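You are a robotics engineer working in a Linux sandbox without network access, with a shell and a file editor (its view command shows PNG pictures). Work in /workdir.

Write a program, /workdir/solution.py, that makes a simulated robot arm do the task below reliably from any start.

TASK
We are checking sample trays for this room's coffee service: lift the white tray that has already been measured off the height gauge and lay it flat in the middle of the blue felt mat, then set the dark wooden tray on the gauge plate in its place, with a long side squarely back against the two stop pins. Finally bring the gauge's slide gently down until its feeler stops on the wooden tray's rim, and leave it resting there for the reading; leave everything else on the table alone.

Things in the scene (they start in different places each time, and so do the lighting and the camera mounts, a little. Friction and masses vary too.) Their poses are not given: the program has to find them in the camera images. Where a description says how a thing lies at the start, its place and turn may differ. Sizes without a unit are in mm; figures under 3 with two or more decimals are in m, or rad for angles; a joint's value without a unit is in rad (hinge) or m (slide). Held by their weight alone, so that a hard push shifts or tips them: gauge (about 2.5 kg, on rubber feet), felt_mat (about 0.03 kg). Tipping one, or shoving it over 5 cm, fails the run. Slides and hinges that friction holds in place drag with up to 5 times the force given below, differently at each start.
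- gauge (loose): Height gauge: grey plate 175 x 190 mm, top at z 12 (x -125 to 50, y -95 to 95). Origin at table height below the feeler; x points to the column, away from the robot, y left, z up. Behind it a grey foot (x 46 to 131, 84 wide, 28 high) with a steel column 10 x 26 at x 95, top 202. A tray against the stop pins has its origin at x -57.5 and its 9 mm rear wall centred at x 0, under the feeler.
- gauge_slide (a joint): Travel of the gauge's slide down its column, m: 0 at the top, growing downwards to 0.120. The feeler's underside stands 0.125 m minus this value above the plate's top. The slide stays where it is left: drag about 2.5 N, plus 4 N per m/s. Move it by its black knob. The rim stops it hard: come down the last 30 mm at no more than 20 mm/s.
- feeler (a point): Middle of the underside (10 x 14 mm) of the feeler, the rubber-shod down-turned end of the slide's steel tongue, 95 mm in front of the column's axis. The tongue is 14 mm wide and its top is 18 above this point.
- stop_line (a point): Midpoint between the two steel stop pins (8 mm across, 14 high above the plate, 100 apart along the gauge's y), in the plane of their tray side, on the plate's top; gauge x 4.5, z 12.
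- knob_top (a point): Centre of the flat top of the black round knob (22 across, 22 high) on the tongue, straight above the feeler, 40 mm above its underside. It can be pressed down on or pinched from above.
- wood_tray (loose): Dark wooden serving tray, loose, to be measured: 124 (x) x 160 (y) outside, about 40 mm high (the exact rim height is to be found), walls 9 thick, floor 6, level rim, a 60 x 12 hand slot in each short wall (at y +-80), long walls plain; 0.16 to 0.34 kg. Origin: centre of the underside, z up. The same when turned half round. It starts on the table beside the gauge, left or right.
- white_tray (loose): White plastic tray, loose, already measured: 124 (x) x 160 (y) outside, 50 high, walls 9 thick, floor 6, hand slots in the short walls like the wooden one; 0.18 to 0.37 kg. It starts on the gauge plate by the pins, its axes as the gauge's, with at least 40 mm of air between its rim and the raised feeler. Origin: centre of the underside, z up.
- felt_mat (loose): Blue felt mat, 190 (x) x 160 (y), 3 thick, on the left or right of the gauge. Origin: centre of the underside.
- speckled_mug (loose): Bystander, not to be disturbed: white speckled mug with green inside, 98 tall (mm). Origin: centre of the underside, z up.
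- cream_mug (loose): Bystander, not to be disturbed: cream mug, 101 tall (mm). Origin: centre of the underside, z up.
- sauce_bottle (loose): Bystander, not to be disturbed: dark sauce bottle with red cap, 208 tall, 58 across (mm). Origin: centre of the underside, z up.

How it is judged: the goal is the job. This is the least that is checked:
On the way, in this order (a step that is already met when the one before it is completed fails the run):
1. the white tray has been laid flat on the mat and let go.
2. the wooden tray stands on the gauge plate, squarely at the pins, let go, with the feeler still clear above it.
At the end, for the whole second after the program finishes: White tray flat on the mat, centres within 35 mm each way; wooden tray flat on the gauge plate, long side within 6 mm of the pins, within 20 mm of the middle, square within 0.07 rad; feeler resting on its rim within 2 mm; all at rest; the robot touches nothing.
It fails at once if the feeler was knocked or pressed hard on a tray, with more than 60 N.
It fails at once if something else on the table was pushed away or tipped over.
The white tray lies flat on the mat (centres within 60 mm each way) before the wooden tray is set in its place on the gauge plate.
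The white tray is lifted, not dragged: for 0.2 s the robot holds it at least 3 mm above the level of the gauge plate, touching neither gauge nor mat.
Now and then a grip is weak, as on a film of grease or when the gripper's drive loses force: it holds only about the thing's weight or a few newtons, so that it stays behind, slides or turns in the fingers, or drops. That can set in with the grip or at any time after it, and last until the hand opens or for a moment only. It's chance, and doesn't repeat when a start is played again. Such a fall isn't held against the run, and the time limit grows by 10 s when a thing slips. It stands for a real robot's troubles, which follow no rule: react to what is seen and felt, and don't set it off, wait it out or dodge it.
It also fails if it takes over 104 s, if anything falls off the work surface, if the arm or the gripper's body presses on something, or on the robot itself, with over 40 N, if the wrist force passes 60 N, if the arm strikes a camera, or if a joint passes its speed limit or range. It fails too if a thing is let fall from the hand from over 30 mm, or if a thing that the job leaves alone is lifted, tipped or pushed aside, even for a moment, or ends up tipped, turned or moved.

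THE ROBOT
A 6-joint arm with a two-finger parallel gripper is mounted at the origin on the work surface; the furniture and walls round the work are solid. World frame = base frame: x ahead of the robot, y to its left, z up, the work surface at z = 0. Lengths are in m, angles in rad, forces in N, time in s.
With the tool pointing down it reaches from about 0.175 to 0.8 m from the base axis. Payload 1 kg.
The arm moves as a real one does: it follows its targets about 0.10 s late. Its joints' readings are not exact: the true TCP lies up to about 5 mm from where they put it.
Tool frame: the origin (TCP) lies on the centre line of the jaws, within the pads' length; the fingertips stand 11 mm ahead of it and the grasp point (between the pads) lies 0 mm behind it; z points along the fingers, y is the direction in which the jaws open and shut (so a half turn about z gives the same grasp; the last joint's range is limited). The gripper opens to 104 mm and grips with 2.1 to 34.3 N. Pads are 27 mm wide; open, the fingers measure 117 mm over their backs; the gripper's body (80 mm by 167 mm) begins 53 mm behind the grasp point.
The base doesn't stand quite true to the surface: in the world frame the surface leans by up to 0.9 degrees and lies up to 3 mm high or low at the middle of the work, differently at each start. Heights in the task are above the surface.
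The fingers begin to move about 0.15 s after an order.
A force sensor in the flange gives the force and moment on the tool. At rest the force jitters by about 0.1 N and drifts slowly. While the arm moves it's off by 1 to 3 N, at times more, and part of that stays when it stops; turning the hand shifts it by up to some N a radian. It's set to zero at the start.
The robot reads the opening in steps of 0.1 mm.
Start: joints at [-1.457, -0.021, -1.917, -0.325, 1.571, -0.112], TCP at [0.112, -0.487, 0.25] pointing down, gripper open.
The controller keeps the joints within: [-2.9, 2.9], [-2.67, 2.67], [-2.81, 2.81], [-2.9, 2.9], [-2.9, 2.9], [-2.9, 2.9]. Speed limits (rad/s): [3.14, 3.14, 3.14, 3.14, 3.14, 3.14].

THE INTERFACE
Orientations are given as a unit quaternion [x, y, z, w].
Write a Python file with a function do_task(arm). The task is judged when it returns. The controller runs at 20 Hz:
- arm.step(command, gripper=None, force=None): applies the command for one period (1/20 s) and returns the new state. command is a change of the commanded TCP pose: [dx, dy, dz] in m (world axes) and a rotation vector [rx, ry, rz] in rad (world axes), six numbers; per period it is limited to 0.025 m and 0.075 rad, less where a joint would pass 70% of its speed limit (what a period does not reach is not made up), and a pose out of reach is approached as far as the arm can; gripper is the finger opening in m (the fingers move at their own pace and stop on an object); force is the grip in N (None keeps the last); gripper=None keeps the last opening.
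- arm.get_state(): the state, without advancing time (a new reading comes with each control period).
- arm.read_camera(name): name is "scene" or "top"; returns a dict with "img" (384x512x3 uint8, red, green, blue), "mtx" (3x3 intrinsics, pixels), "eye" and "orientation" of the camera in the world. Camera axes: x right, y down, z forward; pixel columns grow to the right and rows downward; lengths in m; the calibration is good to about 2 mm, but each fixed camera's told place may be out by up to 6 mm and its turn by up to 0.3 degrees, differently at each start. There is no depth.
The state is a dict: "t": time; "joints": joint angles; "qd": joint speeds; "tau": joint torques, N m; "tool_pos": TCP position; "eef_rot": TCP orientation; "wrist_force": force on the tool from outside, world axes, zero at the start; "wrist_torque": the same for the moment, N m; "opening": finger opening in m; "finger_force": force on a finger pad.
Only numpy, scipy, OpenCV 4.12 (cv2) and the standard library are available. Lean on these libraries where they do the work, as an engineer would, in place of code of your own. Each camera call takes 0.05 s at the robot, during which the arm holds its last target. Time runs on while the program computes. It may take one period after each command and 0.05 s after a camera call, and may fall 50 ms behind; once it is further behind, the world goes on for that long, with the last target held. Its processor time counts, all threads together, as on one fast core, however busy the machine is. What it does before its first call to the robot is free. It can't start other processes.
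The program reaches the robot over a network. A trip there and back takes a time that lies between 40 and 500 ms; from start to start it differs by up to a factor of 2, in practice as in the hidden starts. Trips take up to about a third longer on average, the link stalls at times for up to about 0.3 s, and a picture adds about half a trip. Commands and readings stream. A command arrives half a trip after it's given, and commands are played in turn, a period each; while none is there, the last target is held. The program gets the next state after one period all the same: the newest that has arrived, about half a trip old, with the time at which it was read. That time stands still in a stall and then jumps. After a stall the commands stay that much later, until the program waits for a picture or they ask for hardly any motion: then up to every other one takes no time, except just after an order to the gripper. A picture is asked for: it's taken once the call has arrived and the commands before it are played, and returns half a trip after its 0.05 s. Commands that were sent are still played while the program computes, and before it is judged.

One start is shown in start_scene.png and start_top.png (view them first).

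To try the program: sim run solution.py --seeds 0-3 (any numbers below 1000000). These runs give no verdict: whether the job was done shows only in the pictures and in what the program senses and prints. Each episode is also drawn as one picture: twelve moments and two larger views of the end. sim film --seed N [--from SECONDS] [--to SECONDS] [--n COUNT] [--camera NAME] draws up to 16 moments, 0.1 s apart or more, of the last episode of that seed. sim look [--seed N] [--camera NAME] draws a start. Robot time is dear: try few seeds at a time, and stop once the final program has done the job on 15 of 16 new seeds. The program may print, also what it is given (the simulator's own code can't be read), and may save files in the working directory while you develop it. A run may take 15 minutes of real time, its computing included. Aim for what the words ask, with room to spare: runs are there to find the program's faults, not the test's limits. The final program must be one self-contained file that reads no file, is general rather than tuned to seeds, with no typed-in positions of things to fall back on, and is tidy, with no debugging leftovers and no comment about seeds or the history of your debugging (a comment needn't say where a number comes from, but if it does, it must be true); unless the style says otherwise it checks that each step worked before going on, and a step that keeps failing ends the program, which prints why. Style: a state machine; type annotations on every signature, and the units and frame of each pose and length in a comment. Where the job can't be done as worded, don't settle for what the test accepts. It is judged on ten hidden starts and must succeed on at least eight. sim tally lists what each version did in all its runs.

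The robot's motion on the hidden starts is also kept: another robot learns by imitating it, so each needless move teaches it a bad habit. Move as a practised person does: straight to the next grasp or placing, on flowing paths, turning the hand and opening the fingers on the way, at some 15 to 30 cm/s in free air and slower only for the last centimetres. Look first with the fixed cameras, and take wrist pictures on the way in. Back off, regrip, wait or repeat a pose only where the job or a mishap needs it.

View /workdir/start_scene.png

View /workdir/start_top.png

```bash
cd /workdir; ls -la; sim --help; sim run --help; sim look --help; sim film --help; nproc; python -V
```

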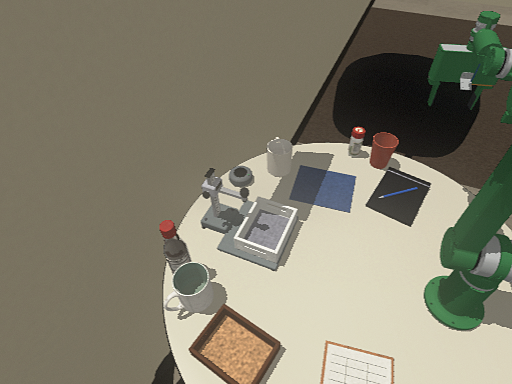

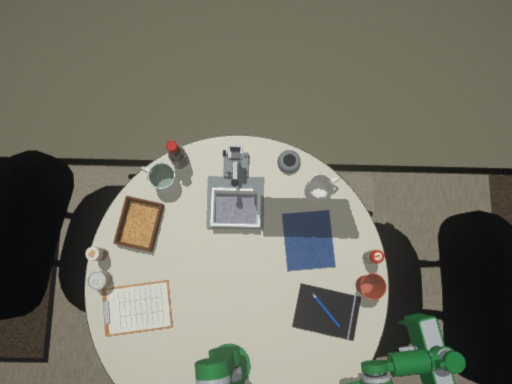

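```text
total 476
drwxr-xr-x  3 agent agent   4096 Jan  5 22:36 .
drwxr-xr-x 23 root  root    4096 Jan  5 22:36 ..
drwxr-xr-x  2 agent agent   4096 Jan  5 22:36 pics
-rw-r--r--  1 agent agent 277795 Jan  1  1970 start_scene.png
-rw-r--r--  1 agent agent 194532 Jan  1  1970 start_top.png
usage: sim [-h] {run,look,film,tally} ...

positional arguments:
  {run,look,film,tally}

options:
  -h, --help            show this help message and exit
usage: sim run [-h] [--seeds SEEDS] [--film] program

positional arguments:
  program

options:
  -h, --help     show this help message and exit
  --seeds SEEDS
  --film
usage: sim look [-h] [--seed SEED] [--camera CAMERA]

options:
  -h, --help       show this help message and exit
  --seed SEED
  --camera CAMERA
usage: sim film [-h] [--seed SEED] [--from START] [--to STOP] [--n N]
                [--camera CAMERA]

options:
  -h, --help       show this help message and exit
  --seed SEED
  --from START
  --to STOP
  --n N
  --camera CAMERA
4
Python 3.13.15
```

```bash
cd /workdir; mkdir -p data; cat > cap.py <<'E'
import numpy as np, pickle, time, os
def do_task(arm):
    d={n:arm.read_camera(n) for n in ("scene","top")}
    d['state']=arm.get_state()
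    d['top2']=arm.read_camera('top')
    print(d['state'])
    for n in ("scene","top"): print({k:v for k,v in d[n].items() if k!='img'})
    tag="%.5f"%d['top']['eye'][0]
    print("TAG",tag)
    pickle.dump(d,open(f'/workdir/data/c_{tag}.pkl','wb'))
E
time sim run cap.py --seeds 0-1; ls data pics; sim look --seed 2; sim tally
```

```text
seed 0: ran (2.5 s)
  peaks (forces smoothed over 0.04 s; joint_speed as a share of its limit): {'wrist_N': 0.27, 'joint_speed': 0.0}
  printed:
    {'t': 0.6583, 'joints': array([-1.45471329, -0.01919066, -1.92027843, -0.32021289,  1.57238097,
           -0.11183987]), 'qd': array([-6.03338732e-05,  5.15607218e-04, -1.34125605e-03,  3.06680303e-03,
           -1.23955768e-03,  3.83406967e-04]), 'tau': array([-1.90070378e-02, -8.39233562e+00,  9.10062514e+00, -1.79291008e+00,
           -6.87422338e-03,  1.21682205e-02]), 'tool_pos': array([ 0.11300997, -0.48497242,  0.24614685]), 'eef_rot': array([ 0.78291601, -0.6221065 , -0.00301178, -0.00411716]), 'wrist_force': array([-0.15986564, -0.37336352,  0.09549077]), 'wrist_torque': array([-0.0168623 , -0.01095683,  0.00524213]), 'finger_force': 0.0, 'opening': 0.10374}
    {'mtx': array([[335.30848119,   0.        , 261.97506365],
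           [  0.        , 335.30848119, 189.46617423],
           [  0.        ,   0.        ,   1.        ]]), 'eye': array([0.27153886, 0.47000498, 0.78197375]), 'orientation': array([-0.17781394,  0.91745285, -0.34731229,  0.07769582])}
    {'mtx': array([[431.01312363,   0.        , 251.56412435],
           [  0.        , 431.01312363, 188.3210449 ],
           [  0.        ,   0.        ,   1.        ]]), 'eye': array([ 0.31014669, -0.04474578,  1.42252089]), 'orientation': array([ 0.70514383, -0.70368544,  0.05939755, -0.06380372])}
    TAG 0.31015
seed 1: ran (2.69 s)
  peaks (forces smoothed over 0.04 s; joint_speed as a share of its limit): {'wrist_N': 0.01, 'joint_speed': 0.0}
  printed:
    {'t': 0.7, 'joints': array([-1.4589444 , -0.02060585, -1.91650563, -0.32008953,  1.56902734,
           -0.11201656]), 'qd': array([ 3.18618959e-04, -1.16501377e-05,  6.86194990e-05, -2.38796882e-04,
           -4.14079471e-04,  9.61589581e-07]), 'tau': array([  0.12892661, -10.52677971,  10.11141866,  -1.86410916,
             0.03578296,  -0.02382432]), 'tool_pos': array([ 0.11043055, -0.48661212,  0.2487236 ]), 'eef_rot': array([ 0.78166454, -0.62369342, -0.00239802, -0.00114746]), 'wrist_force': array([-0.01237568,  0.35233096,  0.000609  ]), 'wrist_torque': array([ 0.00386067, -0.01016937,  0.00625458]), 'finger_force': 0.0, 'opening': 0.10374}
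    {'mtx': array([[335.30848119,   0.        , 261.97506365],
           [  0.        , 335.30848119, 189.46617423],
           [  0.        ,   0.        ,   1.        ]]), 'eye': array([0.29717921, 0.49553956, 0.77986263]), 'orientation': array([-0.21270215,  0.91044745, -0.34637717,  0.07659044])}
    {'mtx': array([[431.01312363,   0.        , 251.56412435],
           [  0.        , 431.01312363, 188.3210449 ],
           [  0.        ,   0.        ,   1.        ]]), 'eye': array([ 0.32714596, -0.04239697,  1.41766783]), 'orientation': array([-0.6987948 ,  0.7119951 , -0.0508771 ,  0.04647929])}
    TAG 0.32715
2 run
data:
c_0.31015.pkl
c_0.32715.pkl

pics:
picture: /workdir/pics/look_1.png
version 1, cap.py: 2 runs, on seeds 0-1; peak wrist force 0 N, highest fall 0 mm, largest shift of a thing to be left alone 0 mm
The program as it stands hasn't run.

real	0m3.832s
user	0m0.016s
sys	0m0.004s
```

```bash
cd /workdir; sim run cap.py --seeds 2-23 | grep -E "^seed|TAG" | paste - - | awk '{print $2,$NF}' | tr -d : > tags.txt; echo "0 0.31015
1 0.32715" >> tags.txt; while read s t; do mv data/c_$t.pkl data/s$s.pkl; done < tags.txt; ls data pics
cat > mont.py <<'E'
import pickle,cv2,numpy as np
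for cam,(x0,x1,y0,y1) in (('top',(60,420,90,384)),('scene',(120,512,90,384))):
  for k in range(2):
    ims=[]
    for s in range(12*k,12*k+12):
        im=pickle.load(open(f'data/s{s}.pkl','rb'))[cam]['img'][y0:y1,x0:x1,::-1].copy()
        im=cv2.resize(im,None,fx=1.3,fy=1.3,interpolation=cv2.INTER_CUBIC)
        cv2.putText(im,str(s),(5,20),0,.7,(0,255,255),2);ims.append(im)
    cv2.imwrite(f'pics/m_{cam}{k}.png',np.vstack([np.hstack(ims[i*4:i*4+4]) for i in range(3)]))
E
python mont.py
```

View /workdir/pics/m_top0.png

View /workdir/pics/m_scene0.png

View /workdir/pics/look_1.png

```text
data:
s0.pkl
s1.pkl
s10.pkl
s11.pkl
s12.pkl
s13.pkl
s14.pkl
s15.pkl
s16.pkl
s17.pkl
s18.pkl
s19.pkl
s2.pkl
s20.pkl
s21.pkl
s22.pkl
s23.pkl
s3.pkl
s4.pkl
s5.pkl
s6.pkl
s7.pkl
s8.pkl
s9.pkl

pics:
look_1.png
```

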